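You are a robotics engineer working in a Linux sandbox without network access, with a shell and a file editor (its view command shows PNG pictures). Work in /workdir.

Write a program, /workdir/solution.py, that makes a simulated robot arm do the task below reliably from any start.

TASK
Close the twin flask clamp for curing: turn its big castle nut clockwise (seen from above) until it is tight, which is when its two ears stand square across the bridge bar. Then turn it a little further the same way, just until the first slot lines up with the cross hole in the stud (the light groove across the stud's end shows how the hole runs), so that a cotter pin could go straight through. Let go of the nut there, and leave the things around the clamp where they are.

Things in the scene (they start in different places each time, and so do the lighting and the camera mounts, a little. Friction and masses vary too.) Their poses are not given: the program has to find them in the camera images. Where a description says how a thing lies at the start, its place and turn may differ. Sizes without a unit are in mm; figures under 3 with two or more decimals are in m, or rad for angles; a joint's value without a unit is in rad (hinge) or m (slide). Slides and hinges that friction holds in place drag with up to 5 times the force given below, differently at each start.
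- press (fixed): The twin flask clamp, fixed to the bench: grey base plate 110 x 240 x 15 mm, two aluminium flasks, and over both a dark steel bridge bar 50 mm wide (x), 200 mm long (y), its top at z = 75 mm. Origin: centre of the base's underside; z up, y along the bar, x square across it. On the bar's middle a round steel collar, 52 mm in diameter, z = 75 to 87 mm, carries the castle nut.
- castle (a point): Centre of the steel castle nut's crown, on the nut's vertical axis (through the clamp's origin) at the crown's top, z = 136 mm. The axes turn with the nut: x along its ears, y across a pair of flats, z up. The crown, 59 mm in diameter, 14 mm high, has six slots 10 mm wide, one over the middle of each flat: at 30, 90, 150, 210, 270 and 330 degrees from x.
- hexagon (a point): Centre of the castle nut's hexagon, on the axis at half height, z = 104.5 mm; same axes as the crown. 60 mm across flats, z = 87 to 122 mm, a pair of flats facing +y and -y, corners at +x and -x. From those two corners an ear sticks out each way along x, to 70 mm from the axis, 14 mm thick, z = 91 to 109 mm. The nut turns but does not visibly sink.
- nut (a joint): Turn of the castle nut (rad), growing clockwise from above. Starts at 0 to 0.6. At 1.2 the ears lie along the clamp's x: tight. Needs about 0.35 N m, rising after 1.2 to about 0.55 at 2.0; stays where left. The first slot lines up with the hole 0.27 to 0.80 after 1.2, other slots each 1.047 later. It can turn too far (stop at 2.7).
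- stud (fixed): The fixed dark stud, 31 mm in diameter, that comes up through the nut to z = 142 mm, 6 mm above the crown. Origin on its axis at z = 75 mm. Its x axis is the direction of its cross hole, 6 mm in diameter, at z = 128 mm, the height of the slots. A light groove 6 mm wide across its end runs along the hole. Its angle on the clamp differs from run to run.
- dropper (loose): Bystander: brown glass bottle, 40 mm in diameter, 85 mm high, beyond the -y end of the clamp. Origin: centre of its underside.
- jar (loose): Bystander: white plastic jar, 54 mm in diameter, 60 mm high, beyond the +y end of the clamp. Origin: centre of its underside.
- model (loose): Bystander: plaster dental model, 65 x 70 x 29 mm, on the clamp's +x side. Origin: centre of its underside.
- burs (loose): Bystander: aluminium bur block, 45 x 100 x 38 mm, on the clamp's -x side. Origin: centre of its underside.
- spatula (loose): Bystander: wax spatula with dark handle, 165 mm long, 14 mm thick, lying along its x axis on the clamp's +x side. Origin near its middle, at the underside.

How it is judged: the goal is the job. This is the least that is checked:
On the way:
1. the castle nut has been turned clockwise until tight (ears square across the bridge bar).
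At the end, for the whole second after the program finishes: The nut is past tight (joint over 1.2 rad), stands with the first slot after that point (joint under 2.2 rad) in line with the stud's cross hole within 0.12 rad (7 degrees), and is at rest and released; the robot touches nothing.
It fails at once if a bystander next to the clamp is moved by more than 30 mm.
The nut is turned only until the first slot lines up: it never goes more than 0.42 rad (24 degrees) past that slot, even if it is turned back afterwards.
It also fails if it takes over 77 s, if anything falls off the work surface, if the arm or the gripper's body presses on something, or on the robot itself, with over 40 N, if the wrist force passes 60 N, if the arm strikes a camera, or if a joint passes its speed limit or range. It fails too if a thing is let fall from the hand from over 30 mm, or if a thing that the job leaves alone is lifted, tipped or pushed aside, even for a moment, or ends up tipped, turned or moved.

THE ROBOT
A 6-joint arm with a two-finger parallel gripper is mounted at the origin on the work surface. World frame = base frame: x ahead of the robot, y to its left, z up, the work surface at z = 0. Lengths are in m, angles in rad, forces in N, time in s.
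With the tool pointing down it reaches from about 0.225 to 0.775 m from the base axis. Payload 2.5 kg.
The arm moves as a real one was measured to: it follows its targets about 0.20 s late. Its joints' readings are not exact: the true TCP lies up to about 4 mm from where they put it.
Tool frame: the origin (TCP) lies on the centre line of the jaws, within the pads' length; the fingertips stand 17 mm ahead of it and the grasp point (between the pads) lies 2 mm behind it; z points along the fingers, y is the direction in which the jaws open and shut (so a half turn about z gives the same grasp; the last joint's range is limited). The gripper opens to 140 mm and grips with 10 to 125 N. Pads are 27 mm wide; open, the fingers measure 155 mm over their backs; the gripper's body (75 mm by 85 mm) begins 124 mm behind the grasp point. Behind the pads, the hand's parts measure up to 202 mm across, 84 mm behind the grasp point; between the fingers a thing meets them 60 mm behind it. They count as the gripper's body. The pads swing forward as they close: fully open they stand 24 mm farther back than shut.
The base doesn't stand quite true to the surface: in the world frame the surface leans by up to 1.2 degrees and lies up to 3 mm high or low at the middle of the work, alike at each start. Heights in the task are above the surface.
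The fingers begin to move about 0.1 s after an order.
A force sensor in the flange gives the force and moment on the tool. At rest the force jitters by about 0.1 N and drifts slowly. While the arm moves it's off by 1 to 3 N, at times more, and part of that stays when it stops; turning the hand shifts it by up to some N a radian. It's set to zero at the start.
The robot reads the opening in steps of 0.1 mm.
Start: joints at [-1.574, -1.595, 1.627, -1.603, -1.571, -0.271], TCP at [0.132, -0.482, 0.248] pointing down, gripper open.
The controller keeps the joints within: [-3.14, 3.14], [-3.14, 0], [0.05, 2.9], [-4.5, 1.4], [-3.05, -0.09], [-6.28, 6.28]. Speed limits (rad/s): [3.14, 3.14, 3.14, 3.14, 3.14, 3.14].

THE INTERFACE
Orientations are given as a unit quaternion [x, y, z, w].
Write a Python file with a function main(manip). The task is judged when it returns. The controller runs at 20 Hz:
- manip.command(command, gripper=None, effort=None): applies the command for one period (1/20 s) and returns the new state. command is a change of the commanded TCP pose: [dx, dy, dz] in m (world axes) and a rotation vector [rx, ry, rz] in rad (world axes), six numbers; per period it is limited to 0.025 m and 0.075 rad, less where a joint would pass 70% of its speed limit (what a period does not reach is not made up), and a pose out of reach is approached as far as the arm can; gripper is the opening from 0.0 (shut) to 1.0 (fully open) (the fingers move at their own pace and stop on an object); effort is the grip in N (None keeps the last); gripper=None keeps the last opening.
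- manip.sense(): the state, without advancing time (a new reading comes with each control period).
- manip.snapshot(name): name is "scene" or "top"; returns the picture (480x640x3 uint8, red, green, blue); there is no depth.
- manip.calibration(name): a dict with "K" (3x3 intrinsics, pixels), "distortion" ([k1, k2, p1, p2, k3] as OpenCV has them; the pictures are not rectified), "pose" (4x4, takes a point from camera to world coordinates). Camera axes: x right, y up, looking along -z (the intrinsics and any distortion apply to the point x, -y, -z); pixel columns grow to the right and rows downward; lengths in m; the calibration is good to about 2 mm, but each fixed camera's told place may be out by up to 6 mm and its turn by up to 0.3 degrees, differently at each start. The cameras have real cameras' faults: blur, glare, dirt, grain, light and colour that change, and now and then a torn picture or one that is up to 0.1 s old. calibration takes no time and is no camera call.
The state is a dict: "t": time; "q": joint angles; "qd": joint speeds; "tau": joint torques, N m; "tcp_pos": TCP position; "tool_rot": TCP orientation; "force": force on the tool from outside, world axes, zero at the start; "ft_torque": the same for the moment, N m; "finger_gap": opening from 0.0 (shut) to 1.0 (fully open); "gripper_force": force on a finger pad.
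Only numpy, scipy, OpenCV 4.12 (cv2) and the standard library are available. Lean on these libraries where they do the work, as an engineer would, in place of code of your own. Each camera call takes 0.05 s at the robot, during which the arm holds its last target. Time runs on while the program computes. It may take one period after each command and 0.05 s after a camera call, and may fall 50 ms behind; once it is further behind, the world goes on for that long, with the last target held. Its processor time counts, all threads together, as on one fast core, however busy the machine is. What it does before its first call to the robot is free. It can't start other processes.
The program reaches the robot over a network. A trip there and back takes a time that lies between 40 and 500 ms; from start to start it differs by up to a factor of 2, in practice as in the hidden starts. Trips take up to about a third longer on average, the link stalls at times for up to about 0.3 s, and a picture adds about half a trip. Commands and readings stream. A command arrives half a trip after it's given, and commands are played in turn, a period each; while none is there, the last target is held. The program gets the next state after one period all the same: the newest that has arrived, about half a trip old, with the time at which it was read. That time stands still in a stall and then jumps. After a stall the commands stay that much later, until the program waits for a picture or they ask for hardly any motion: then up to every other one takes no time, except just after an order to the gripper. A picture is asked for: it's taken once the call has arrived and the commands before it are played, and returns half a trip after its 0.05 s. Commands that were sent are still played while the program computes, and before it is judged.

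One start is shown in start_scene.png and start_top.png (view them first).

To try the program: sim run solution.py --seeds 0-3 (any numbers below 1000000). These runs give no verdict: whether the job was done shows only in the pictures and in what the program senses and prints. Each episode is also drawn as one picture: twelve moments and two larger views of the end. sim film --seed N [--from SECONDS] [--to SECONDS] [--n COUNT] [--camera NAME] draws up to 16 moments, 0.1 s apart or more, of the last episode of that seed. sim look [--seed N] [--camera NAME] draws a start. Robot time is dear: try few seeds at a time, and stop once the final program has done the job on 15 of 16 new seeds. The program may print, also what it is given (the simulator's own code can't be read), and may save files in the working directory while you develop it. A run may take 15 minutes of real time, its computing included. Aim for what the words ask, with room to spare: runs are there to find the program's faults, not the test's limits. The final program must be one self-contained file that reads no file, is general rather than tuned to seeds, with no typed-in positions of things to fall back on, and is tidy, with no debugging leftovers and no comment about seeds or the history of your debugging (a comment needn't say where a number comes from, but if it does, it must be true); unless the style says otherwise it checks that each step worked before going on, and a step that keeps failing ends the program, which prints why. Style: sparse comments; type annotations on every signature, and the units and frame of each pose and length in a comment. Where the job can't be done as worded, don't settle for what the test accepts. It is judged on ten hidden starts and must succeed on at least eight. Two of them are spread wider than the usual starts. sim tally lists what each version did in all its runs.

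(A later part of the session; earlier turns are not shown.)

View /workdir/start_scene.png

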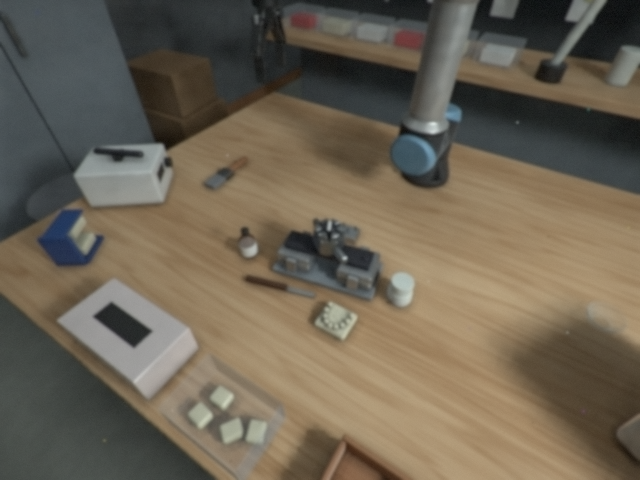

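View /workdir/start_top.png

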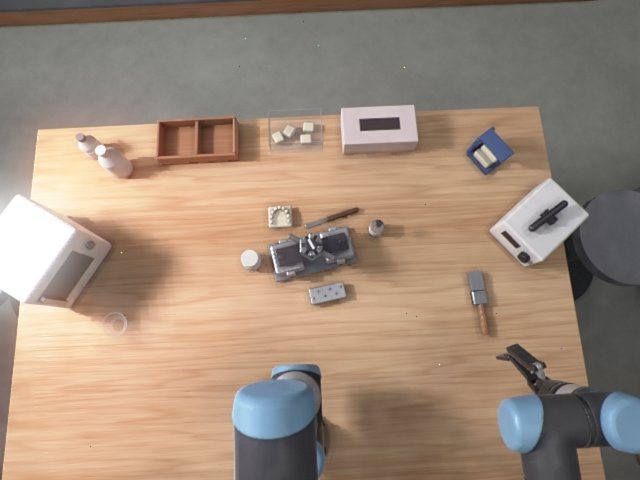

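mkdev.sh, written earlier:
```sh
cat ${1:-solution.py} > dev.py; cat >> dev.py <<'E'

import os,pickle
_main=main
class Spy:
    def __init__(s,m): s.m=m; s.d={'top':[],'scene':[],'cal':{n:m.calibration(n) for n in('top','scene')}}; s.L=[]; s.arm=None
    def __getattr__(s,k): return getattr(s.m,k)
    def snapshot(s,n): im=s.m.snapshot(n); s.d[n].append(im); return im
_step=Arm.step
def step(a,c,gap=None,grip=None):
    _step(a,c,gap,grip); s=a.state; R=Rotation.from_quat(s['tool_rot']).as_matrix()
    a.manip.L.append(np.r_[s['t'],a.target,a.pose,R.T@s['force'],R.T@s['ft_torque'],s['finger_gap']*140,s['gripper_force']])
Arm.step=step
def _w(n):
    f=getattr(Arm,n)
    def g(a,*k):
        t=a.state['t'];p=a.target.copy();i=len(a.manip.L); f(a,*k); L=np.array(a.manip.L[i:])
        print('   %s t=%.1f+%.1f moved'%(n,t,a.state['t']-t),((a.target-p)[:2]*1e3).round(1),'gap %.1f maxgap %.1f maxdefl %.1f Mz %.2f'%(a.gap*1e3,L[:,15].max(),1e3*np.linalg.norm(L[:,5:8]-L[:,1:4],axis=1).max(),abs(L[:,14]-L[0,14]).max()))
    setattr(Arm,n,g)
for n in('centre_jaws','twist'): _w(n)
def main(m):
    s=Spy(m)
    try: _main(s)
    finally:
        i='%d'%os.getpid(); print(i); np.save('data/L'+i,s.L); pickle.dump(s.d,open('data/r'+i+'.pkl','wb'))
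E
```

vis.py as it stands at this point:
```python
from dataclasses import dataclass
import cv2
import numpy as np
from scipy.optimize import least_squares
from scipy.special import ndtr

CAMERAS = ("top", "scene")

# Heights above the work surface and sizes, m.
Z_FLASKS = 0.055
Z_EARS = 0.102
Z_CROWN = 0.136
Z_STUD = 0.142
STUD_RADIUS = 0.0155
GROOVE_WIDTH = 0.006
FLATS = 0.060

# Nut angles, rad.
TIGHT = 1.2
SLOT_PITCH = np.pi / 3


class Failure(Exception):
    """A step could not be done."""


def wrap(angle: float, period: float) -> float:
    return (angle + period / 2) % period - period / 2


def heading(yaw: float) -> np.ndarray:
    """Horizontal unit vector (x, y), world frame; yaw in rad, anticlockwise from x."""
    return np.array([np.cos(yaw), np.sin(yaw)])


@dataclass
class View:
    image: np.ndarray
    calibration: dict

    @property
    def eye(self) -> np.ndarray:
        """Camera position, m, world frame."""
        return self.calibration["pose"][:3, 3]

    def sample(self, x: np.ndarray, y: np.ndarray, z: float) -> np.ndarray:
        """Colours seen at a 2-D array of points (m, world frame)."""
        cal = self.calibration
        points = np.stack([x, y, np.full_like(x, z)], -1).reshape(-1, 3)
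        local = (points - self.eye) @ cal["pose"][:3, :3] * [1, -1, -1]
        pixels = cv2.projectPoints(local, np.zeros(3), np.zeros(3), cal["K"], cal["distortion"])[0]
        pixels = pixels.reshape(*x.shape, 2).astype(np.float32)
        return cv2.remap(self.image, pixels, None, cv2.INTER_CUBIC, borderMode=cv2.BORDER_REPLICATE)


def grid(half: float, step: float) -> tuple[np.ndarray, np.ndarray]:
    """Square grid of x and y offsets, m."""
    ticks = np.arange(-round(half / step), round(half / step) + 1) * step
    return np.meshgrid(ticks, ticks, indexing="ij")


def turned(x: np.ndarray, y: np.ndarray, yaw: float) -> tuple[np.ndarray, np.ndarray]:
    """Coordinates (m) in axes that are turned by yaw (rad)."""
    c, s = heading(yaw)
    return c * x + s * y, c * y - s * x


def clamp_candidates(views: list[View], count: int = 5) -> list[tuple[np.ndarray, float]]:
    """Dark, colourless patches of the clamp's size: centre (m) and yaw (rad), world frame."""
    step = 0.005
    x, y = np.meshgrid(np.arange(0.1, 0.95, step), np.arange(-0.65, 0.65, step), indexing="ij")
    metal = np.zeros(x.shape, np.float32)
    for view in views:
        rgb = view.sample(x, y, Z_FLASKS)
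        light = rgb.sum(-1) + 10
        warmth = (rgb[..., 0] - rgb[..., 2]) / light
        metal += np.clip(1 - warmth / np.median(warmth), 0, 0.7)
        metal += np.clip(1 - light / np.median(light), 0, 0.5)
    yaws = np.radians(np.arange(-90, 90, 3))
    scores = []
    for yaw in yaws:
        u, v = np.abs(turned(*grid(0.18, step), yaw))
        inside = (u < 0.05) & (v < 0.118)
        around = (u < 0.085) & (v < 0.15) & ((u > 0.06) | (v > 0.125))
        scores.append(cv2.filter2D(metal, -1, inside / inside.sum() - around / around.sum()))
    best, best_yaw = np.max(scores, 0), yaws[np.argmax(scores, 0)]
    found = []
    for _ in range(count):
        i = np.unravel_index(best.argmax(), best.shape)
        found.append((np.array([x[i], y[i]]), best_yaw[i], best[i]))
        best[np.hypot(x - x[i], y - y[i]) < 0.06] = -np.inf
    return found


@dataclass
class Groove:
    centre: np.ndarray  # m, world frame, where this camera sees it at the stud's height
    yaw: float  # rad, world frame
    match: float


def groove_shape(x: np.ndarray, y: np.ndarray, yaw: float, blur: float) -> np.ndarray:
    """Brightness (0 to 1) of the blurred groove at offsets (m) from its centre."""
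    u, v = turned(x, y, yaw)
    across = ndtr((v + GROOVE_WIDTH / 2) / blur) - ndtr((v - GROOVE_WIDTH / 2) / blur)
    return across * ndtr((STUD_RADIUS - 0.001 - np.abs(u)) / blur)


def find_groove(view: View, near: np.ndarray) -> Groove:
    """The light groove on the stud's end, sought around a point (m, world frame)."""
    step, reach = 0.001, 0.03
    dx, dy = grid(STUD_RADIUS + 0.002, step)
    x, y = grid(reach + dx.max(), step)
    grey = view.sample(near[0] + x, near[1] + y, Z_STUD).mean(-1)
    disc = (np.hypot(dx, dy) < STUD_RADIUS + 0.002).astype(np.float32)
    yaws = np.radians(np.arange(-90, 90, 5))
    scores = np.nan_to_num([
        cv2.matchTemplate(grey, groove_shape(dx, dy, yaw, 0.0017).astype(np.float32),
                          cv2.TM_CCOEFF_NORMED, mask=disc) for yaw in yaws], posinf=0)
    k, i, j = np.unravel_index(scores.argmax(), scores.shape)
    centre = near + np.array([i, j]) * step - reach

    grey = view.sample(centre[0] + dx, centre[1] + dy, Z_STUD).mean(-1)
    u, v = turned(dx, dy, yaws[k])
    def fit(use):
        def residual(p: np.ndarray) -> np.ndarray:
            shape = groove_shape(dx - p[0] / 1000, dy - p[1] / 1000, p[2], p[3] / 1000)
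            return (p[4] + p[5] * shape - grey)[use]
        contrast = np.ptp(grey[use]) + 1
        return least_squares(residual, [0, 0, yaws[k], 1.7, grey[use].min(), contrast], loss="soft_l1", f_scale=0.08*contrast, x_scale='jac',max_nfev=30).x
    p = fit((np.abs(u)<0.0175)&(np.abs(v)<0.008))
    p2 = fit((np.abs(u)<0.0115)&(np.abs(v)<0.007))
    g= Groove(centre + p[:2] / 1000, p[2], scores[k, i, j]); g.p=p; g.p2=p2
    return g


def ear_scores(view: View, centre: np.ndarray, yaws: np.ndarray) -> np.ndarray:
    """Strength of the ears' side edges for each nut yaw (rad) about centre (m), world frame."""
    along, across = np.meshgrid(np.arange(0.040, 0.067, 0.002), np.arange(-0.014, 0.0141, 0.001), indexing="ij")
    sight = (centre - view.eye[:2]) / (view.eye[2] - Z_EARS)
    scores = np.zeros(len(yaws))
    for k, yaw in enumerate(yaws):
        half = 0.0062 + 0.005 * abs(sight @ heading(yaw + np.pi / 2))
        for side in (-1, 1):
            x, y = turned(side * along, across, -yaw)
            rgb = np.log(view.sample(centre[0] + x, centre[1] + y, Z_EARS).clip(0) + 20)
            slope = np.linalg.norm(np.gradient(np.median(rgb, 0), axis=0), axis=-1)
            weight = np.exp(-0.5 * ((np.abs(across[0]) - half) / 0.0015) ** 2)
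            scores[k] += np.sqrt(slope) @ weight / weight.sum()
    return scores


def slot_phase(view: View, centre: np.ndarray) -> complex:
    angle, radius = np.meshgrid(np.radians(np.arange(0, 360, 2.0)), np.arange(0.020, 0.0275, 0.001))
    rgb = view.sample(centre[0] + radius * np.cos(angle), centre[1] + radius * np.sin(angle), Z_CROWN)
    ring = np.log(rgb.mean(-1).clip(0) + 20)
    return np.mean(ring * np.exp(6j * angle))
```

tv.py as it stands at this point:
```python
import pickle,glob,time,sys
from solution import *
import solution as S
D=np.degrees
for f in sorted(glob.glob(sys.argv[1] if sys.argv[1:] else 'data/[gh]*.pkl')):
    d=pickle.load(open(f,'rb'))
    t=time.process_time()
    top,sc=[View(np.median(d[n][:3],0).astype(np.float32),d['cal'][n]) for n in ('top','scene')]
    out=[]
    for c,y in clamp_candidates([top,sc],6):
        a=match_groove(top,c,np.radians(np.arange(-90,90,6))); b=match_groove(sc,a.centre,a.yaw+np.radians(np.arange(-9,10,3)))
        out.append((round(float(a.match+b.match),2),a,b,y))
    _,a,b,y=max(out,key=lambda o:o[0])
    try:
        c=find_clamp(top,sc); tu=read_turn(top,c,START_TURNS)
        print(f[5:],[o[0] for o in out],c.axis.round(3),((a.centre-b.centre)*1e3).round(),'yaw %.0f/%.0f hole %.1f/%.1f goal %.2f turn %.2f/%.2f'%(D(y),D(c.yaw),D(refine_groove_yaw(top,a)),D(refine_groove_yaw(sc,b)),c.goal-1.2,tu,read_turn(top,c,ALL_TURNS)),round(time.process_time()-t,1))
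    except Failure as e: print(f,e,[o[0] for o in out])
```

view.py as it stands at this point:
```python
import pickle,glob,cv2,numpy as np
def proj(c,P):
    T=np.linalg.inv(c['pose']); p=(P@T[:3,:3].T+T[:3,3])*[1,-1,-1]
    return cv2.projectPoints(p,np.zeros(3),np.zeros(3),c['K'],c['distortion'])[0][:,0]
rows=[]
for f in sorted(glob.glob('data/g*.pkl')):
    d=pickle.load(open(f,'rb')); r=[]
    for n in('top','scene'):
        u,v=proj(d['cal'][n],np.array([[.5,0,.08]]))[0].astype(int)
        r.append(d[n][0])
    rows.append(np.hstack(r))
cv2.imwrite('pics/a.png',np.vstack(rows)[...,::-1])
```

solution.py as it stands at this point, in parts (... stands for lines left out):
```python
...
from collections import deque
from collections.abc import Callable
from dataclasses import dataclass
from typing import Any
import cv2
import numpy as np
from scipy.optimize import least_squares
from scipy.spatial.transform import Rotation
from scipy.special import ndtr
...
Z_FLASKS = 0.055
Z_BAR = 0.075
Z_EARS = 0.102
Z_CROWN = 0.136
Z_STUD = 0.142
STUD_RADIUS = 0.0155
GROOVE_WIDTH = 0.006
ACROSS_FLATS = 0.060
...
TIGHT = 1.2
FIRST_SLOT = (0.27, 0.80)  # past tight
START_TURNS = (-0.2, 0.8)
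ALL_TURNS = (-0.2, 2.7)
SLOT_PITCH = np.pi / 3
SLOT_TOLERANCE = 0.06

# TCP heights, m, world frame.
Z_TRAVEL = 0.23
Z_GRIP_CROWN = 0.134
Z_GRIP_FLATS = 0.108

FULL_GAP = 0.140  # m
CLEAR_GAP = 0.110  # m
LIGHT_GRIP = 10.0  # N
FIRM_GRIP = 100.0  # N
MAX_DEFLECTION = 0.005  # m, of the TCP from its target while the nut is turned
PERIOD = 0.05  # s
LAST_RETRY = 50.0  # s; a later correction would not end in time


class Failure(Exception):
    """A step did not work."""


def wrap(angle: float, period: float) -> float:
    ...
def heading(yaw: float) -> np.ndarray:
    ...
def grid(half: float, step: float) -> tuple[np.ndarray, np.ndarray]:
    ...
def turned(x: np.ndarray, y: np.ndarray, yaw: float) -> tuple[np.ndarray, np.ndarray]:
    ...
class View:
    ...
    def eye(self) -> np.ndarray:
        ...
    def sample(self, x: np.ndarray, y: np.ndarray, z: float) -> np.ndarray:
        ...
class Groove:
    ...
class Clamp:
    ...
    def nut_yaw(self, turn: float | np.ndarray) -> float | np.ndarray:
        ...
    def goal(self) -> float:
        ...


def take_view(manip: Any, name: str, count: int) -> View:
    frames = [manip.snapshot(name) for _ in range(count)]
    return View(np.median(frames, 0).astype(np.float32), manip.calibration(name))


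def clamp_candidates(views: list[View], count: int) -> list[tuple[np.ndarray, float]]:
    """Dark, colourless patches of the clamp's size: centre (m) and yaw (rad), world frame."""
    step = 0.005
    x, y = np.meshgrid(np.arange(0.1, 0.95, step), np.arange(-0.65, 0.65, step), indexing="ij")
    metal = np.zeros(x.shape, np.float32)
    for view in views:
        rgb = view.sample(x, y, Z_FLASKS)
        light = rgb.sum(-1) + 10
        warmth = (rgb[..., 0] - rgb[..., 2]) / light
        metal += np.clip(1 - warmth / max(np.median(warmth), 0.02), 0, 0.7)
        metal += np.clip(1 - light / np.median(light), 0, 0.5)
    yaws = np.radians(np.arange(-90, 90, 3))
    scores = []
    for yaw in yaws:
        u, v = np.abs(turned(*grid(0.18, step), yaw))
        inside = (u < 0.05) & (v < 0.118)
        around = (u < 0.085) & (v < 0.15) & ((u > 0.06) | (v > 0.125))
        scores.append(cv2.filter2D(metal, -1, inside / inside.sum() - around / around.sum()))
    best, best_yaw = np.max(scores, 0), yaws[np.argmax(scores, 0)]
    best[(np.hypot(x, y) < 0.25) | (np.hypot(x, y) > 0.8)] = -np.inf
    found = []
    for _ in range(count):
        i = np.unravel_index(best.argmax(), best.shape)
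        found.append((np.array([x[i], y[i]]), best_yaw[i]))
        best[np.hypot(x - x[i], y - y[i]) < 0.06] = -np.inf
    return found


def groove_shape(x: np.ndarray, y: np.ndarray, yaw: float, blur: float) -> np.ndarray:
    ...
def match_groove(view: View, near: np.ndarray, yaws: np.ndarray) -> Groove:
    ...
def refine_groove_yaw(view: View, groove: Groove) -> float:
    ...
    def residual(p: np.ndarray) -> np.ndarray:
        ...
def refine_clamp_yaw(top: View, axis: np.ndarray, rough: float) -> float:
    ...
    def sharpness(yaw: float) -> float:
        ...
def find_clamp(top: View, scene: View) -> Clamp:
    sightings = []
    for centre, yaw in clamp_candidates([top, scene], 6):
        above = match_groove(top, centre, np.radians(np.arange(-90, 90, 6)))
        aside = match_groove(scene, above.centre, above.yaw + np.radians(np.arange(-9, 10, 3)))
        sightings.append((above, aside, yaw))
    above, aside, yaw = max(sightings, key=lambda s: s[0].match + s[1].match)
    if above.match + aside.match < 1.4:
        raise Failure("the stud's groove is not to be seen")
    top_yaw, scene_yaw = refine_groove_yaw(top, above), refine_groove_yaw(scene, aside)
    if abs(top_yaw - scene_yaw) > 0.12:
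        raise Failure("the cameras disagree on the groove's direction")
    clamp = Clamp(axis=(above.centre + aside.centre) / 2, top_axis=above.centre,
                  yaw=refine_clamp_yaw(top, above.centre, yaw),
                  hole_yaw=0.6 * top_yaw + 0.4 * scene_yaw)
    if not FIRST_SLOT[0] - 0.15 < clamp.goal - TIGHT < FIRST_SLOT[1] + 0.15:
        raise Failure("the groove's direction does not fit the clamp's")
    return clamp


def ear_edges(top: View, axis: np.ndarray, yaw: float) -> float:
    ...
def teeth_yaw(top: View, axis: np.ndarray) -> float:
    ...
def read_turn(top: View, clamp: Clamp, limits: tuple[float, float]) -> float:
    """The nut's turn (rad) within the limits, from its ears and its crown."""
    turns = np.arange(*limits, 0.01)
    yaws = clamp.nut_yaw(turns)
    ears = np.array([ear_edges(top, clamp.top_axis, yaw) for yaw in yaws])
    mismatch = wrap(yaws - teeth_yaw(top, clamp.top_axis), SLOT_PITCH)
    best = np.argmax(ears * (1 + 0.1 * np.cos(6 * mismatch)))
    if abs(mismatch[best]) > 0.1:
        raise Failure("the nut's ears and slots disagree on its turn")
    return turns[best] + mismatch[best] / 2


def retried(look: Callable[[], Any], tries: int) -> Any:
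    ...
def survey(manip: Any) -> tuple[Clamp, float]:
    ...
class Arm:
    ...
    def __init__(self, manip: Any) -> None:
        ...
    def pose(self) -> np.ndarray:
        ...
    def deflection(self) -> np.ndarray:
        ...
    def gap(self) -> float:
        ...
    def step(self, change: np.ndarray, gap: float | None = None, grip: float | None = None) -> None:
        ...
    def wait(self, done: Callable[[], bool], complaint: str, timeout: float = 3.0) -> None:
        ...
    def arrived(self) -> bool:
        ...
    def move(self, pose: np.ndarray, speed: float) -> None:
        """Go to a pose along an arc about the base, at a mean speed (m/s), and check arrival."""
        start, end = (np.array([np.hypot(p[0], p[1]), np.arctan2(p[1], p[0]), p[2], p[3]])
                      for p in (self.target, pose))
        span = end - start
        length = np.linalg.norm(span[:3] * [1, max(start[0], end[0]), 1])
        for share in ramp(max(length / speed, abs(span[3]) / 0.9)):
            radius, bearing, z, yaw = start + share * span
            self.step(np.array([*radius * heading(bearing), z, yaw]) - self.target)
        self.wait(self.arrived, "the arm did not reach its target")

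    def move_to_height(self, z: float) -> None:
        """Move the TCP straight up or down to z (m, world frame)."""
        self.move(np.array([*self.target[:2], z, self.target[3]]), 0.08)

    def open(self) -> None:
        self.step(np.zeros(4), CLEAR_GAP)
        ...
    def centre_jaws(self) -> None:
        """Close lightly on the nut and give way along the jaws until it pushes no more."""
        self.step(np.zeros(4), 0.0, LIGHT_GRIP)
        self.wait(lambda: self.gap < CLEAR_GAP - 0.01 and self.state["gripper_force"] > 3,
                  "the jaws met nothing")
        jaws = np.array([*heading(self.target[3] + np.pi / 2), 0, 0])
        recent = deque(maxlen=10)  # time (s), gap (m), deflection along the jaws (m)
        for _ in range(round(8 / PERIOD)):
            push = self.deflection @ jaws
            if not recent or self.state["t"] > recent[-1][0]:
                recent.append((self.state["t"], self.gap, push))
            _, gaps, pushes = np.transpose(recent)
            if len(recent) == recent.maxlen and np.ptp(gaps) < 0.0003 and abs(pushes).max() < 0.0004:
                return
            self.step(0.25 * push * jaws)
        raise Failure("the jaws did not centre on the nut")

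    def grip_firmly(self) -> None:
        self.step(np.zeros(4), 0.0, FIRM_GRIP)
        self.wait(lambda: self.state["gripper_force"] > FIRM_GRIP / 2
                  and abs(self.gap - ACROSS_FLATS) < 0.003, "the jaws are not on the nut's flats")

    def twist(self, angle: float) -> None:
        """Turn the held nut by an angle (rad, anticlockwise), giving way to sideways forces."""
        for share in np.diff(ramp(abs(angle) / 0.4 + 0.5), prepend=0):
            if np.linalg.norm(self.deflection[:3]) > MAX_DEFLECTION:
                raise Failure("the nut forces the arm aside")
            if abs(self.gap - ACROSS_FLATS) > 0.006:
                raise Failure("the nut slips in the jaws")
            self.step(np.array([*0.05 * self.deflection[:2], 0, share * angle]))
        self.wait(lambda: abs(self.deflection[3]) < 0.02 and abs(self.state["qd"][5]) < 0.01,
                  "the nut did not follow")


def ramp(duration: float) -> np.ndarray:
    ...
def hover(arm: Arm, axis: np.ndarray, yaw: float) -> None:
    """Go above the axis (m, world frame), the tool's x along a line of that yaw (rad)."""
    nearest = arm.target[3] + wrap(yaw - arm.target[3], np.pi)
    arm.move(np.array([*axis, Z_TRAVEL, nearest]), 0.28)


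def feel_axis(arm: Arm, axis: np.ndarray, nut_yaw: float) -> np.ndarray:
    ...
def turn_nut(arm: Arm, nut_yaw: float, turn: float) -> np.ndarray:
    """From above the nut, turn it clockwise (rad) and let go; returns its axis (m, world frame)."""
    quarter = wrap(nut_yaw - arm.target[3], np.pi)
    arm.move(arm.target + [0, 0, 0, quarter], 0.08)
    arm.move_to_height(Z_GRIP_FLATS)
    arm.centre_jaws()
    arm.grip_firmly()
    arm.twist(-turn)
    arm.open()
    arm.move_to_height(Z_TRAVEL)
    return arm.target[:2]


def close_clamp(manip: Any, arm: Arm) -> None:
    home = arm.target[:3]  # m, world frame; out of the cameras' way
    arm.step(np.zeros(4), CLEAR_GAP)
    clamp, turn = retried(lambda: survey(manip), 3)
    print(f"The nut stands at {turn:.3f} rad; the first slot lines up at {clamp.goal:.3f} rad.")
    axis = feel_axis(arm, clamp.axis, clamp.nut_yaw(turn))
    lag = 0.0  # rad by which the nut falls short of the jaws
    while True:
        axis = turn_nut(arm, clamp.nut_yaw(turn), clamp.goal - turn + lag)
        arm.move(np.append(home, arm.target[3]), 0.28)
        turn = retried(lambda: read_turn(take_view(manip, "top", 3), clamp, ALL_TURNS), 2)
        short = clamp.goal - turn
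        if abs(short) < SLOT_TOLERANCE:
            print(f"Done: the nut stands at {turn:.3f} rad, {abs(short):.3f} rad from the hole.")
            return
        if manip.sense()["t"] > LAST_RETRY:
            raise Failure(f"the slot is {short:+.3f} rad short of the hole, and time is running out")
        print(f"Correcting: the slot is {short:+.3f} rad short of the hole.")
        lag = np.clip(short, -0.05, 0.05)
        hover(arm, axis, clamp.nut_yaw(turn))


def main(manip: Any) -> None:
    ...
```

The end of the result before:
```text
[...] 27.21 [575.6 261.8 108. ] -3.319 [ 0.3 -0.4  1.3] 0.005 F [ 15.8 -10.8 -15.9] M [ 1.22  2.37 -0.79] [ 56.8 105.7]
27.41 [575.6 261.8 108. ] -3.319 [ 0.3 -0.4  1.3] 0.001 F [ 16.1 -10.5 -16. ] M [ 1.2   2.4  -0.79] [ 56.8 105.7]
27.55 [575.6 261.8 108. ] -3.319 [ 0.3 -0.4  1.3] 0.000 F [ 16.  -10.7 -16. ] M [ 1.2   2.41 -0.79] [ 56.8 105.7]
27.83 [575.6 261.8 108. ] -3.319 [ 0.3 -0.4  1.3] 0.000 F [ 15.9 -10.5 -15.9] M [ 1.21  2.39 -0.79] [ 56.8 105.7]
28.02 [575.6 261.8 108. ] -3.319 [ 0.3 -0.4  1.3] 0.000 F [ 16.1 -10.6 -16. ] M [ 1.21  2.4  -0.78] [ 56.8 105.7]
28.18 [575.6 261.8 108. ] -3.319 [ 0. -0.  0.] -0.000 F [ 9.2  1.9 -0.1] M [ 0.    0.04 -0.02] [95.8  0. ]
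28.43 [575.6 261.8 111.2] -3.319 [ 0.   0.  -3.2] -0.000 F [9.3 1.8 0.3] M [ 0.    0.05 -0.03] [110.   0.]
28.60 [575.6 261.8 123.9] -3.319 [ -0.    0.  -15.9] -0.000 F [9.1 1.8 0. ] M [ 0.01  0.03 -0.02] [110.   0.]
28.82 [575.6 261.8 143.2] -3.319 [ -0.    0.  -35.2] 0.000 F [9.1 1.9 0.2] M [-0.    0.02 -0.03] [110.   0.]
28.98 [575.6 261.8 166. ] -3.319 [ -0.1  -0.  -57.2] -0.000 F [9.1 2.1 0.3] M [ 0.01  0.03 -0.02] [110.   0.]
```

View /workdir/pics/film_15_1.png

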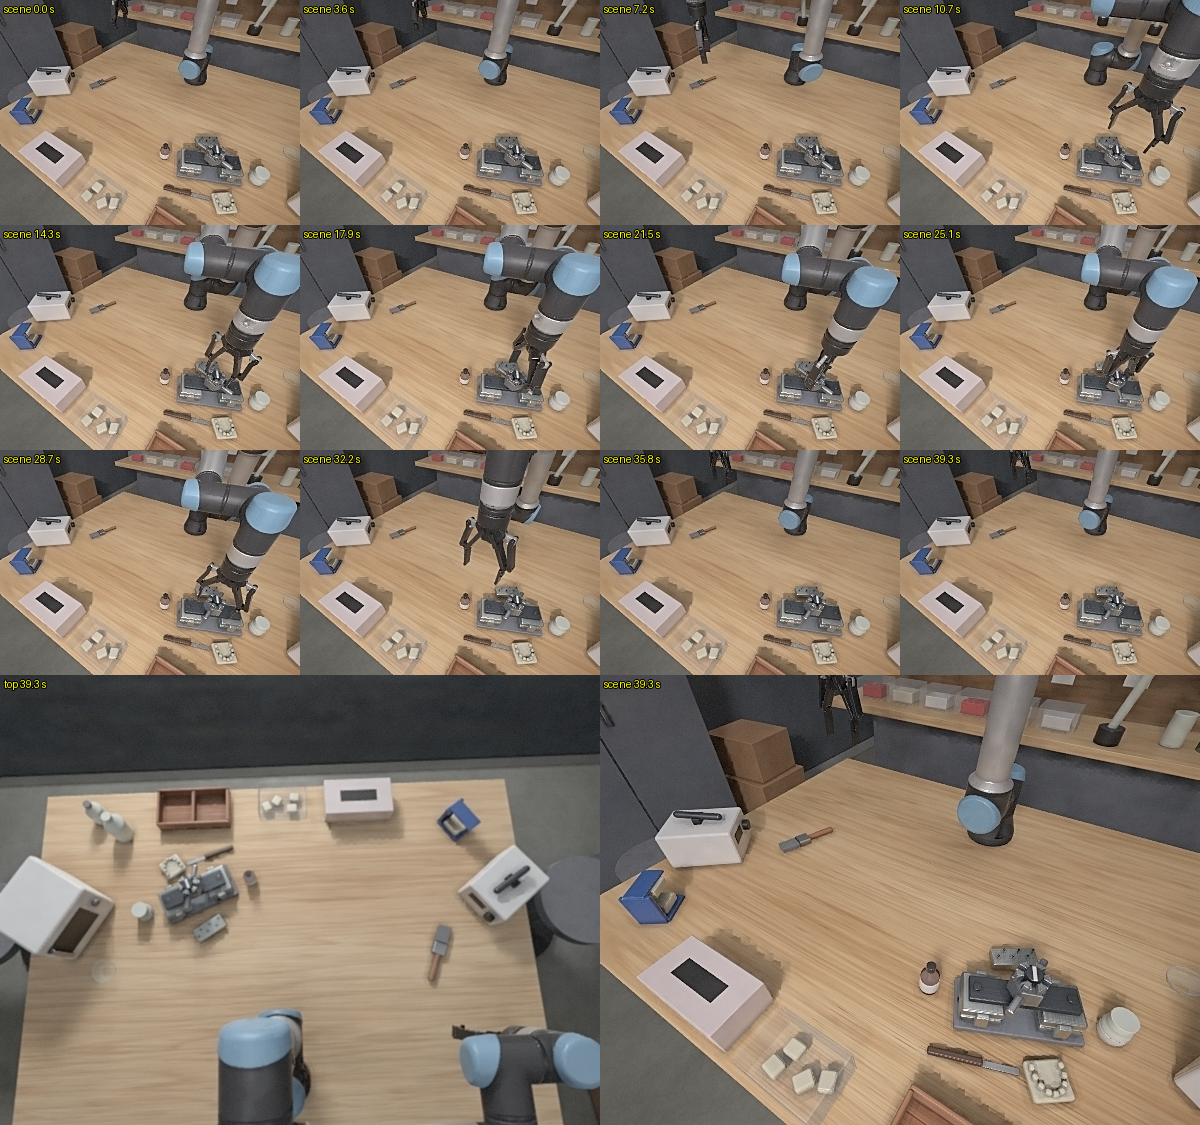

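```bash
cd /workdir; python3 - <<'E'
s=open('solution.py').read()
def r(a,b):
    global s
    assert s.count(a)==1,a
    s=s.replace(a,b)
r('''FIRM_GRIP = 100.0  # N
''','''FIRM_GRIP = 100.0  # N
FIRM_GAP = ACROSS_FLATS - 0.0035  # m, the gap as it reads under the firm grip
''')
r("abs(self.gap - ACROSS_FLATS) < 0.003","abs(self.gap - FIRM_GAP) < 0.003")
r("abs(self.gap - ACROSS_FLATS) > 0.006","abs(self.gap - FIRM_GAP) > 0.005")
r("            self.step(0.25 * push * jaws)\n","            rise = max(self.deflection[2], 0)  # the pads swing forward as they close\n            self.step(0.25 * push * jaws + [0, 0, 0.1 * rise, 0])\n")
r("*0.05 * self.deflection[:2], 0, share","*0.05 * self.deflection[:3], share")
r('''    def move_to_height(''','''    def carried_yaw(self, place: np.ndarray) -> float:
        """The tool's yaw (rad) at a place (m), world frame, if the last joint is not turned."""
        swing = np.arctan2(place[1], place[0]) - np.arctan2(self.target[1], self.target[0])
        return self.target[3] + swing

    def move_to_height(''')
r('''    nearest = arm.target[3] + wrap(yaw - arm.target[3], np.pi)
    arm.move(np.array([*axis, Z_TRAVEL, nearest]), 0.28)''','''    carried = arm.carried_yaw(axis)
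    arm.move(np.array([*axis, Z_TRAVEL, carried + wrap(yaw - carried, np.pi)]), TRAVEL_SPEED)''')
r("np.append(home, arm.target[3]), 0.28)","np.append(home, arm.carried_yaw(home)), TRAVEL_SPEED)")
r("self.target[3]]), 0.08)","self.target[3]]), NEAR_SPEED)")
r("quarter], 0.08)","quarter], NEAR_SPEED)")
r("abs(span[3]) / 0.9","abs(span[3]) / WRIST_SPEED")
r("abs(angle) / 0.4 + 0.5","abs(angle) / NUT_SPEED + 0.5")
r('''FULL_GAP =''','''# Mean speeds.
TRAVEL_SPEED = 0.28  # m/s
NEAR_SPEED = 0.08  # m/s
WRIST_SPEED = 0.9  # rad/s
NUT_SPEED = 0.4  # rad/s

FULL_GAP =''')
r('''-> list[tuple[np.ndarray, float]]:
    """Dark, colourless patches of the clamp's size: centre (m) and yaw (rad), world frame."""''','''-> list[tuple[np.ndarray, float, float]]:
    """Dark, colourless patches of the clamp's size: centre (m), yaw (rad), score; world frame."""''')
r("best_yaw[i]))","best_yaw[i], best[i]))")
r("for centre, yaw in clamp_candidates([top, scene], 6)","for centre, yaw, score in clamp_candidates([top, scene], 4)")
r("sightings.append((above, aside, yaw))","sightings.append((score + above.match + aside.match, above, aside, yaw))")
r("above, aside, yaw = max(sightings, key=lambda s: s[0].match + s[1].match)","_, above, aside, yaw = max(sightings, key=lambda sighting: sighting[0])")
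open('solution.py','w').write(s)
E
sed -i 's/for c,y in clamp_candidates(\[top,sc\],6)/for c,y,k in clamp_candidates([top,sc],4)/; s/float(a.match+b.match)/float(a.match+b.match+k)/' tv.py
sh mkdev.sh; sim run dev.py --seeds 0,2,9,11 || sim run dev.py --seeds 8-11
```

```text
seed 0: ran (30.65 s, 0.89 s of it while the program computed)
  peaks (forces smoothed over 0.04 s; joint_speed as a share of its limit): {'wrist_N': 18.74, 'joint_speed': 0.42}
  printed:
    The nut stands at 0.327 rad; the first slot lines up at 1.611 rad.
       centre_jaws t=9.1+1.3 moved [0.4 0.2] gap 58.4 maxgap 110.0 maxdefl 0.5 Mz 0.02
       centre_jaws t=14.7+1.4 moved [ 0.6 -1.3] gap 59.6 maxgap 110.0 maxdefl 1.3 Mz 0.19
       twist t=16.5+4.5 moved [ 0.2 -0.1] gap 56.3 maxgap 56.3 maxdefl 0.8 Mz 0.72
    Done: the nut stands at 1.593 rad, 0.018 rad from the hole.
    9382
seed 2: ran (37.66 s, 0.68 s of it while the program computed)
  peaks (forces smoothed over 0.04 s; joint_speed as a share of its limit): {'wrist_N': 23.06, 'joint_speed': 0.42}
  printed:
    The nut stands at 0.150 rad; the first slot lines up at 1.967 rad.
       centre_jaws t=10.1+4.0 moved [-5.1 -4.2] gap 58.7 maxgap 110.0 maxdefl 1.4 Mz 0.25
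       centre_jaws t=18.8+1.8 moved [ 1.  -1.2] gap 59.7 maxgap 110.0 maxdefl 1.6 Mz 0.18
       twist t=21.1+5.8 moved [ 0.3 -0.6] gap 56.3 maxgap 56.3 maxdefl 0.9 Mz 1.75
    Done: the nut stands at 1.993 rad, 0.026 rad from the hole.
    9384
seed 9: ran (35.37 s, 0.87 s of it while the program computed)
  peaks (forces smoothed over 0.04 s; joint_speed as a share of its limit): {'wrist_N': 26.61, 'joint_speed': 0.42}
  printed:
    The nut stands at 0.025 rad; the first slot lines up at 1.505 rad.
       centre_jaws t=9.7+2.5 moved [-0.8 -5.2] gap 58.6 maxgap 110.0 maxdefl 2.3 Mz 0.09
       centre_jaws t=16.9+2.8 moved [-2.6  0.4] gap 60.0 maxgap 110.0 maxdefl 0.9 Mz 0.19
       twist t=20.2+5.2 moved [-0.2  0.1] gap 56.3 maxgap 56.3 maxdefl 0.8 Mz 0.26
    Done: the nut stands at 1.498 rad, 0.007 rad from the hole.
    9383
seed 11: ran (32.03 s, 0.61 s of it while the program computed)
  peaks (forces smoothed over 0.04 s; joint_speed as a share of its limit): {'wrist_N': 22.25, 'joint_speed': 0.42}
  printed:
    The nut stands at 0.572 rad; the first slot lines up at 1.915 rad.
       centre_jaws t=9.4+1.6 moved [1.3 0.3] gap 58.3 maxgap 110.0 maxdefl 1.5 Mz 0.05
       centre_jaws t=15.6+1.5 moved [ 0.3 -1.5] gap 59.7 maxgap 110.0 maxdefl 1.4 Mz 0.12
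       twist t=17.6+4.7 moved [ 0.2 -0.1] gap 56.3 maxgap 56.3 maxdefl 0.9 Mz 1.18
    Done: the nut stands at 1.891 rad, 0.024 rad from the hole.
    9381
seed 0 drawn, picture: /workdir/pics/film_19_0.png
seed 2 drawn, picture: /workdir/pics/film_19_2.png
seed 9 drawn, picture: /workdir/pics/film_19_9.png
seed 11 drawn, picture: /workdir/pics/film_19_11.png
4 run
```

```bash
cd /workdir; cat > ends.py <<'E'
import pickle,sys
from solution import *
T=[]
for i in sys.argv[1:]:
    d=pickle.load(open('data/r%s.pkl'%i,'rb'))
    mk=lambda n,fr:View(np.median(fr,0).astype(np.float32),d['cal'][n])
    c=find_clamp(mk('top',d['top'][:3]),mk('scene',d['scene'][:3])); e=mk('top',d['top'][-3:])
    u,v=grid(0.075,0.0004); x,y=turned(-u,-v,-c.hole_yaw)
    im=e.sample(c.top_axis[0]+x,c.top_axis[1]+y,Z_CROWN).clip(0,255).astype(np.uint8); h=im.shape[0]//2
    for s in(-1,1): cv2.line(im,(h,h+s*85),(h,h+s*120),(0,255,0))
    cv2.putText(im,i,(5,20),0,.6,(255,255,0),2); T.append(im)
while len(T)%4:T.append(T[0]*0)
cv2.imwrite('pics/a.png',np.vstack([np.hstack(T[i:i+4]) for i in range(0,len(T),4)])[...,::-1])
E
python3 ends.py 9382 9384 9383 9381
sed 's/    lag = 0.0 /    lag = -0.15 /' solution.py > inj.py; sh mkdev.sh inj.py; sim run dev.py --seeds 3
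```

View /workdir/pics/a.png

```text
seed 3: ran (45.28 s, 0.62 s of it while the program computed)
  peaks (forces smoothed over 0.04 s; joint_speed as a share of its limit): {'wrist_N': 20.81, 'joint_speed': 0.42}
  printed:
    The nut stands at 0.447 rad; the first slot lines up at 1.903 rad.
       centre_jaws t=8.2+1.4 moved [-1.3 -1.4] gap 58.6 maxgap 110.0 maxdefl 1.5 Mz 0.15
       centre_jaws t=13.8+1.2 moved [-0.2  0.2] gap 59.7 maxgap 110.0 maxdefl 0.4 Mz 0.27
       twist t=15.4+4.5 moved [0.1 0. ] gap 56.3 maxgap 56.3 maxdefl 0.7 Mz 0.43
    Correcting: the slot is +0.157 rad short of the hole.
       centre_jaws t=33.0+1.2 moved [-0.1 -0.2] gap 59.7 maxgap 110.0 maxdefl 0.5 Mz 0.14
       twist t=34.6+1.8 moved [-0.  -0.1] gap 56.3 maxgap 56.3 maxdefl 0.7 Mz 0.74
    Done: the nut stands at 1.951 rad, 0.048 rad from the hole.
    13340
seed 3 drawn, picture: /workdir/pics/film_20_3.png
1 run
```

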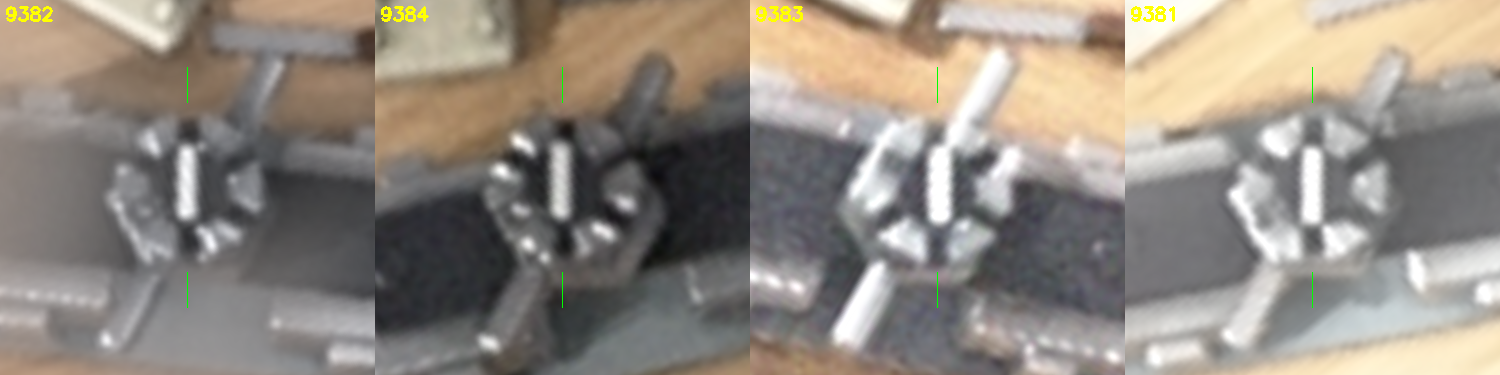

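```bash
cd /workdir; python3 - <<'E'
s=open('solution.py').read()
def r(a,b):
    global s
    assert s.count(a)==1,a
    s=s.replace(a,b)
r("    lag = 0.0  # rad by which the nut falls short of the jaws\n","")
r("clamp.goal - turn + lag","clamp.goal - turn")
r("        lag = np.clip(short, -0.05, 0.05)\n","")
r("LAST_RETRY = 50.0","LAST_RETRY = 48.0")
open('solution.py','w').write(s)
E
sim run solution.py --seeds 100-107 | grep -v drawn
```

```text
seed 100: ran (31.64 s, 0.62 s of it while the program computed)
  peaks (forces smoothed over 0.04 s; joint_speed as a share of its limit): {'wrist_N': 19.21, 'joint_speed': 0.42}
  printed:
    The nut stands at 0.396 rad; the first slot lines up at 1.510 rad.
    Done: the nut stands at 1.500 rad, 0.010 rad from the hole.
seed 101: ran (33.79 s, 0.89 s of it while the program computed)
  peaks (forces smoothed over 0.04 s; joint_speed as a share of its limit): {'wrist_N': 22.89, 'joint_speed': 0.4}
  printed:
    The nut stands at 0.589 rad; the first slot lines up at 1.797 rad.
    Done: the nut stands at 1.803 rad, 0.005 rad from the hole.
seed 102: ran (34.53 s, 0.58 s of it while the program computed)
  peaks (forces smoothed over 0.04 s; joint_speed as a share of its limit): {'wrist_N': 19.11, 'joint_speed': 0.42}
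  printed:
    The nut stands at 0.601 rad; the first slot lines up at 1.703 rad.
    Done: the nut stands at 1.697 rad, 0.005 rad from the hole.
seed 103: ran (30.89 s, 0.76 s of it while the program computed)
  peaks (forces smoothed over 0.04 s; joint_speed as a share of its limit): {'wrist_N': 23.07, 'joint_speed': 0.42}
  printed:
    The nut stands at 0.382 rad; the first slot lines up at 1.648 rad.
    Done: the nut stands at 1.684 rad, 0.036 rad from the hole.
seed 104: ran (31.01 s, 0.61 s of it while the program computed)
  peaks (forces smoothed over 0.04 s; joint_speed as a share of its limit): {'wrist_N': 20.19, 'joint_speed': 0.42}
  printed:
    The nut stands at 0.339 rad; the first slot lines up at 1.783 rad.
    Done: the nut stands at 1.818 rad, 0.034 rad from the hole.
seed 105: ran (31.03 s, 0.74 s of it while the program computed)
  peaks (forces smoothed over 0.04 s; joint_speed as a share of its limit): {'wrist_N': 21.45, 'joint_speed': 0.42}
  printed:
    The nut stands at 0.357 rad; the first slot lines up at 1.707 rad.
    Done: the nut stands at 1.754 rad, 0.047 rad from the hole.
seed 106: ran (30.49 s, 0.88 s of it while the program computed)
  peaks (forces smoothed over 0.04 s; joint_speed as a share of its limit): {'wrist_N': 15.74, 'joint_speed': 0.42}
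  printed:
    The nut stands at 0.163 rad; the first slot lines up at 1.893 rad.
    Done: the nut stands at 1.919 rad, 0.025 rad from the hole.
seed 107: ran (35.51 s, 0.81 s of it while the program computed)
  peaks (forces smoothed over 0.04 s; joint_speed as a share of its limit): {'wrist_N': 25.5, 'joint_speed': 0.42}
  printed:
    The nut stands at 0.151 rad; the first slot lines up at 1.822 rad.
    Done: the nut stands at 1.835 rad, 0.014 rad from the hole.
8 run
```

```bash
cd /workdir; sh mkdev.sh; sim run dev.py --seeds 103,105 | tee o.txt; ids=$(grep -E '^ +[0-9]+$' o.txt); python3 ends.py $ids 13340
cat > cmp.py <<'E'
import pickle,sys
from solution import *
for i in sys.argv[1:]:
    d=pickle.load(open('data/r%s.pkl'%i,'rb')); L=np.load('data/L%s.npy'%i)
    mk=lambda n,fr:View(np.median(fr,0).astype(np.float32),d['cal'][n])
    c=find_clamp(mk('top',d['top'][:3]),mk('scene',d['scene'][:3])); e=mk('top',d['top'][-3:])
    g=L[L[:,16]>80][-1,8]; ys=c.nut_yaw(c.goal)+np.arange(-.15,.15,.005)
    ear=ys[np.argmax([ear_edges(e,c.top_axis,y) for y in ys])]
    gr=match_groove(e,c.top_axis,c.hole_yaw+np.radians(np.arange(-9,10,3)))
    print(i,'ear-grip %.3f teeth-grip %.3f'%(wrap(ear-g,np.pi),wrap(teeth_yaw(e,c.top_axis)-g,SLOT_PITCH)),'groove end-used %.3f'%(refine_groove_yaw(e,gr)-c.hole_yaw),(gr.centre-c.top_axis)*1e3, 'felt-seen',((L[L[:,16]>80][-1,5:7]-c.axis)*1e3).round(1))
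E
python3 cmp.py $ids 9382 9384 9383 9381 7384 13340
```

View /workdir/pics/a.png

```text
seed 103: ran (30.88 s, 0.73 s of it while the program computed)
  peaks (forces smoothed over 0.04 s; joint_speed as a share of its limit): {'wrist_N': 23.09, 'joint_speed': 0.42}
  printed:
    The nut stands at 0.382 rad; the first slot lines up at 1.648 rad.
       centre_jaws t=9.0+2.5 moved [-2.  -4.4] gap 58.9 maxgap 110.0 maxdefl 1.8 Mz 0.36
       centre_jaws t=15.6+1.3 moved [ 1.3 -0.6] gap 60.5 maxgap 110.0 maxdefl 1.5 Mz 0.26
       twist t=17.4+4.5 moved [ 0.4 -0.2] gap 56.8 maxgap 56.8 maxdefl 0.9 Mz 1.65
    Done: the nut stands at 1.683 rad, 0.036 rad from the hole.
    23152
seed 105: ran (30.97 s, 0.69 s of it while the program computed)
  peaks (forces smoothed over 0.04 s; joint_speed as a share of its limit): {'wrist_N': 21.45, 'joint_speed': 0.42}
  printed:
    The nut stands at 0.357 rad; the first slot lines up at 1.707 rad.
       centre_jaws t=8.9+1.4 moved [-1.  -1.1] gap 66.8 maxgap 110.0 maxdefl 1.1 Mz 0.16
       centre_jaws t=14.5+1.9 moved [ 3.3 -2.9] gap 59.7 maxgap 110.0 maxdefl 2.7 Mz 0.29
       twist t=16.7+4.6 moved [ 0.5 -0.7] gap 56.6 maxgap 56.6 maxdefl 0.8 Mz 1.46
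    Done: the nut stands at 1.755 rad, 0.047 rad from the hole.
    23153
seed 103 drawn, picture: /workdir/pics/film_30_103.png
seed 105 drawn, picture: /workdir/pics/film_30_105.png
2 run
23152 ear-grip -0.065 teeth-grip -0.010 groove end-used 0.001 [0. 0.] felt-seen [-0.1 -5.2]
23153 ear-grip -0.095 teeth-grip -0.002 groove end-used -0.005 [0. 0.] felt-seen [ 2.8 -5.1]
9382 ear-grip 0.029 teeth-grip 0.005 groove end-used -0.008 [0. 0.] felt-seen [ 1.2 -1.1]
9384 ear-grip -0.041 teeth-grip -0.009 groove end-used -0.003 [ 0. -1.] felt-seen [-3.9 -6.1]
9383 ear-grip -0.000 teeth-grip 0.018 groove end-used -0.012 [0. 0.] felt-seen [-3.4 -4.7]
9381 ear-grip 0.029 teeth-grip 0.012 groove end-used -0.007 [0. 0.] felt-seen [ 1.9 -1. ]
7384 ear-grip -0.005 teeth-grip -0.000 groove end-used 0.000 [0. 0.] felt-seen [ 2.3 -6.6]
13340 ear-grip -0.006 teeth-grip 0.009 groove end-used -0.006 [0. 0.] felt-seen [-1.6 -1.7]
```

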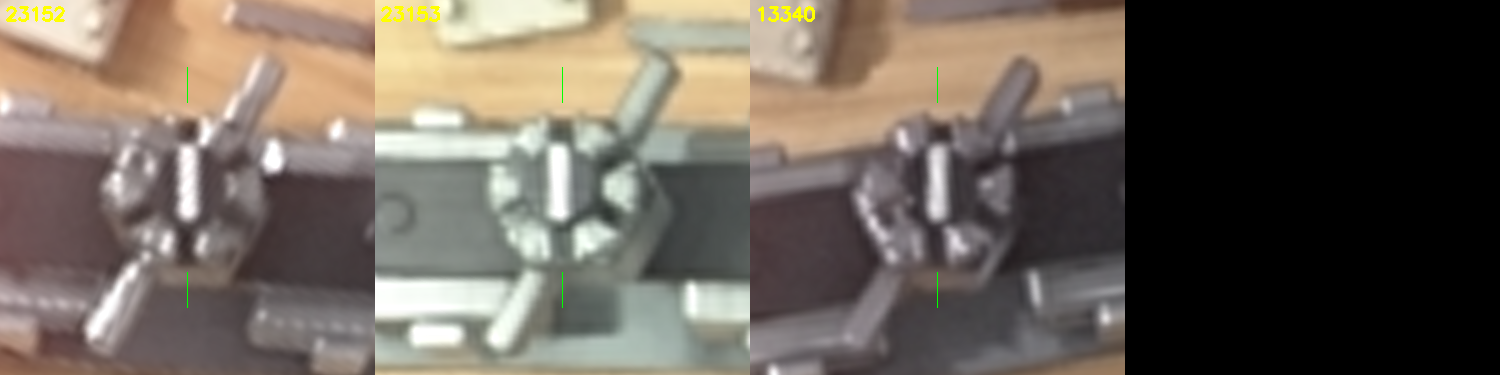

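```bash
cd /workdir; python3 - <<'E'
s=open('solution.py').read()
def r(a,b):
    global s
    assert s.count(a)==1,a
    s=s.replace(a,b)
r("within the limits, from its ears and its crown.","within the limits: roughly from its ears, finely from its crown.")
r("abs(mismatch[best]) > 0.1:","abs(mismatch[best]) > 0.2:")
r("mismatch[best] / 2","mismatch[best]")
open('solution.py','w').write(s)
E
python3 tv.py 'data/*.pkl' | cut -c1-150; sim run solution.py --seeds 200-207 | grep -v -e drawn -e printed
```

```text
g0_868.pkl [3.17, 1.72, 1.64, 2.02] [ 0.57  -0.069] [-1. -5.] yaw 0/4 hole -6.5/-6.0 goal 0.70 turn 0.44/0.44 1.5
g1_864.pkl [3.06, 2.08, 1.61, 1.7] [ 0.519 -0.077] [12.  4.] yaw -30/-25 hole -18.9/-17.9 goal 0.41 turn 0.32/0.32 1.9
g2_866.pkl [3.23, 2.14, 2.6, 1.94] [ 0.608 -0.051] [ 6. -4.] yaw -24/-21 hole -35.1/-34.3 goal 0.76 turn 0.17/0.17 1.4
g3_865.pkl [3.15, 1.94, 1.81, 1.75] [0.574 0.268] [-3. 10.] yaw 21/23 hole 19.7/20.0 goal 0.58 turn 0.32/0.32 1.4
h_4220.pkl [3.15, 1.84, 2.11, 1.82] [0.512 0.078] [1. 1.] yaw -12/-11 hole -25.5/-24.3 goal 0.77 turn 0.04/0.04 1.6
h_4221.pkl [3.15, 1.98, 1.74, 1.93] [0.518 0.049] [2. 0.] yaw -27/-22 hole -32.3/-30.7 goal 0.69 turn 0.51/0.51 1.4
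h_4223.pkl [3.19, 1.76, 2.52, 1.87] [0.468 0.102] [ 1. -3.] yaw -15/-14 hole -4.8/-5.0 goal 0.36 turn 0.46/0.46 1.5
h_4224.pkl [3.01, 2.1, 1.64, 1.88] [0.498 0.027] [-5. -1.] yaw -6/-6 hole -11.9/-11.8 goal 0.63 turn 0.40/0.40 1.6
h_5382.pkl [2.91, 1.82, 1.7, 1.71] [0.415 0.303] [-6. -1.] yaw 15/15 hole 11.1/10.0 goal 0.60 turn 0.06/0.06 1.5
h_5412.pkl [3.01, 2.18, 2.14, 1.98] [ 0.521 -0.113] [ 7. -2.] yaw 15/14 hole 25.9/27.3 goal 0.31 turn 0.02/0.02 1.7
h_5439.pkl [3.07, 1.86, 2.12, 1.6] [ 0.509 -0.126] [-2. -6.] yaw -24/-18 hole -8.5/-8.4 goal 0.36 turn 0.25/0.25 1.5
h_5469.pkl [2.95, 2.34, 2.14, 1.84] [ 0.423 -0.114] [-6.  0.] yaw -30/-24 hole -35.4/-35.3 goal 0.72 turn 0.57/0.57 1.6
r13340.pkl [3.17, 1.6, 1.67, 2.01] [ 0.57  -0.069] [-1. -5.] yaw 0/4 hole -6.5/-6.0 goal 0.70 turn 0.44/0.44 1.8
r23152.pkl [3.06, 1.78, 2.18, 1.82] [0.519 0.008] [-2. 13.] yaw 15/19 hole 23.4/23.3 goal 0.45 turn 0.41/0.41 1.8
r23153.pkl [3.34, 2.28, 2.17, 1.95] [0.497 0.212] [19. 11.] yaw 0/0 hole 0.7/1.2 goal 0.51 turn 0.36/0.36 1.8
r7382.pkl [3.05, 2.08, 1.62, 1.68] [ 0.519 -0.077] [12.  4.] yaw -30/-25 hole -19.0/-17.9 goal 0.41 turn 0.32/0.32 1.8
r7384.pkl [3.16, 1.84, 1.93, 1.77] [0.574 0.268] [-3. 10.] yaw 21/23 hole 19.7/20.0 goal 0.58 turn 0.32/0.32 1.8
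r9381.pkl [2.86, 2.29, 1.65, 1.83] [ 0.423 -0.114] [-6.  0.] yaw -33/-24 hole -35.5/-34.1 goal 0.71 turn 0.57/0.57 1.8
r9382.pkl [3.05, 2.08, 1.62, 1.68] [ 0.519 -0.077] [12.  4.] yaw -30/-25 hole -19.0/-17.9 goal 0.41 turn 0.32/0.32 1.8
r9383.pkl [3.02, 2.17, 2.16, 1.99] [ 0.521 -0.113] [ 7. -2.] yaw 15/14 hole 26.0/27.3 goal 0.30 turn 0.02/0.02 1.8
r9384.pkl [3.23, 2.12, 2.61, 1.96] [ 0.608 -0.051] [ 6. -4.] yaw -24/-21 hole -35.3/-34.5 goal 0.77 turn 0.17/0.17 1.4
seed 200: ran (35.67 s, 0.66 s of it while the program computed)
  peaks (forces smoothed over 0.04 s; joint_speed as a share of its limit): {'wrist_N': 17.99, 'joint_speed': 0.41}
    The nut stands at 0.036 rad; the first slot lines up at 1.793 rad.
    Done: the nut stands at 1.798 rad, 0.005 rad from the hole.
seed 201: ran (32.29 s, 0.79 s of it while the program computed)
  peaks (forces smoothed over 0.04 s; joint_speed as a share of its limit): {'wrist_N': 21.65, 'joint_speed': 0.42}
    The nut stands at 0.016 rad; the first slot lines up at 1.750 rad.
    Done: the nut stands at 1.747 rad, 0.003 rad from the hole.
seed 202: ran (31.05 s, 0.68 s of it while the program computed)
  peaks (forces smoothed over 0.04 s; joint_speed as a share of its limit): {'wrist_N': 31.51, 'joint_speed': 0.42}
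    The nut stands at 0.113 rad; the first slot lines up at 1.540 rad.
    Done: the nut stands at 1.543 rad, 0.002 rad from the hole.
seed 203: ran (31.41 s, 0.83 s of it while the program computed)
  peaks (forces smoothed over 0.04 s; joint_speed as a share of its limit): {'wrist_N': 22.34, 'joint_speed': 0.42}
    The nut stands at 0.409 rad; the first slot lines up at 1.761 rad.
    Done: the nut stands at 1.774 rad, 0.013 rad from the hole.
seed 204: ran (28.81 s, 0.49 s of it while the program computed)
  peaks (forces smoothed over 0.04 s; joint_speed as a share of its limit): {'wrist_N': 21.05, 'joint_speed': 0.42}
    The nut stands at 0.585 rad; the first slot lines up at 1.854 rad.
    Done: the nut stands at 1.849 rad, 0.006 rad from the hole.
seed 205: ran (31.87 s, 0.8 s of it while the program computed)
  peaks (forces smoothed over 0.04 s; joint_speed as a share of its limit): {'wrist_N': 18.09, 'joint_speed': 0.42}
    The nut stands at 0.221 rad; the first slot lines up at 1.952 rad.
    Looking again: the nut's ears and slots disagree on its turn.
    Stopped: the nut's ears and slots disagree on its turn.
seed 206: ran (30.78 s, 0.67 s of it while the program computed)
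  peaks (forces smoothed over 0.04 s; joint_speed as a share of its limit): {'wrist_N': 23.56, 'joint_speed': 0.42}
    The nut stands at 0.376 rad; the first slot lines up at 1.545 rad.
    Done: the nut stands at 1.541 rad, 0.003 rad from the hole.
seed 207: ran (34.85 s, 0.67 s of it while the program computed)
  peaks (forces smoothed over 0.04 s; joint_speed as a share of its limit): {'wrist_N': 22.21, 'joint_speed': 0.42}
    The nut stands at 0.590 rad; the first slot lines up at 1.840 rad.
    Done: the nut stands at 1.848 rad, 0.008 rad from the hole.
8 run
```

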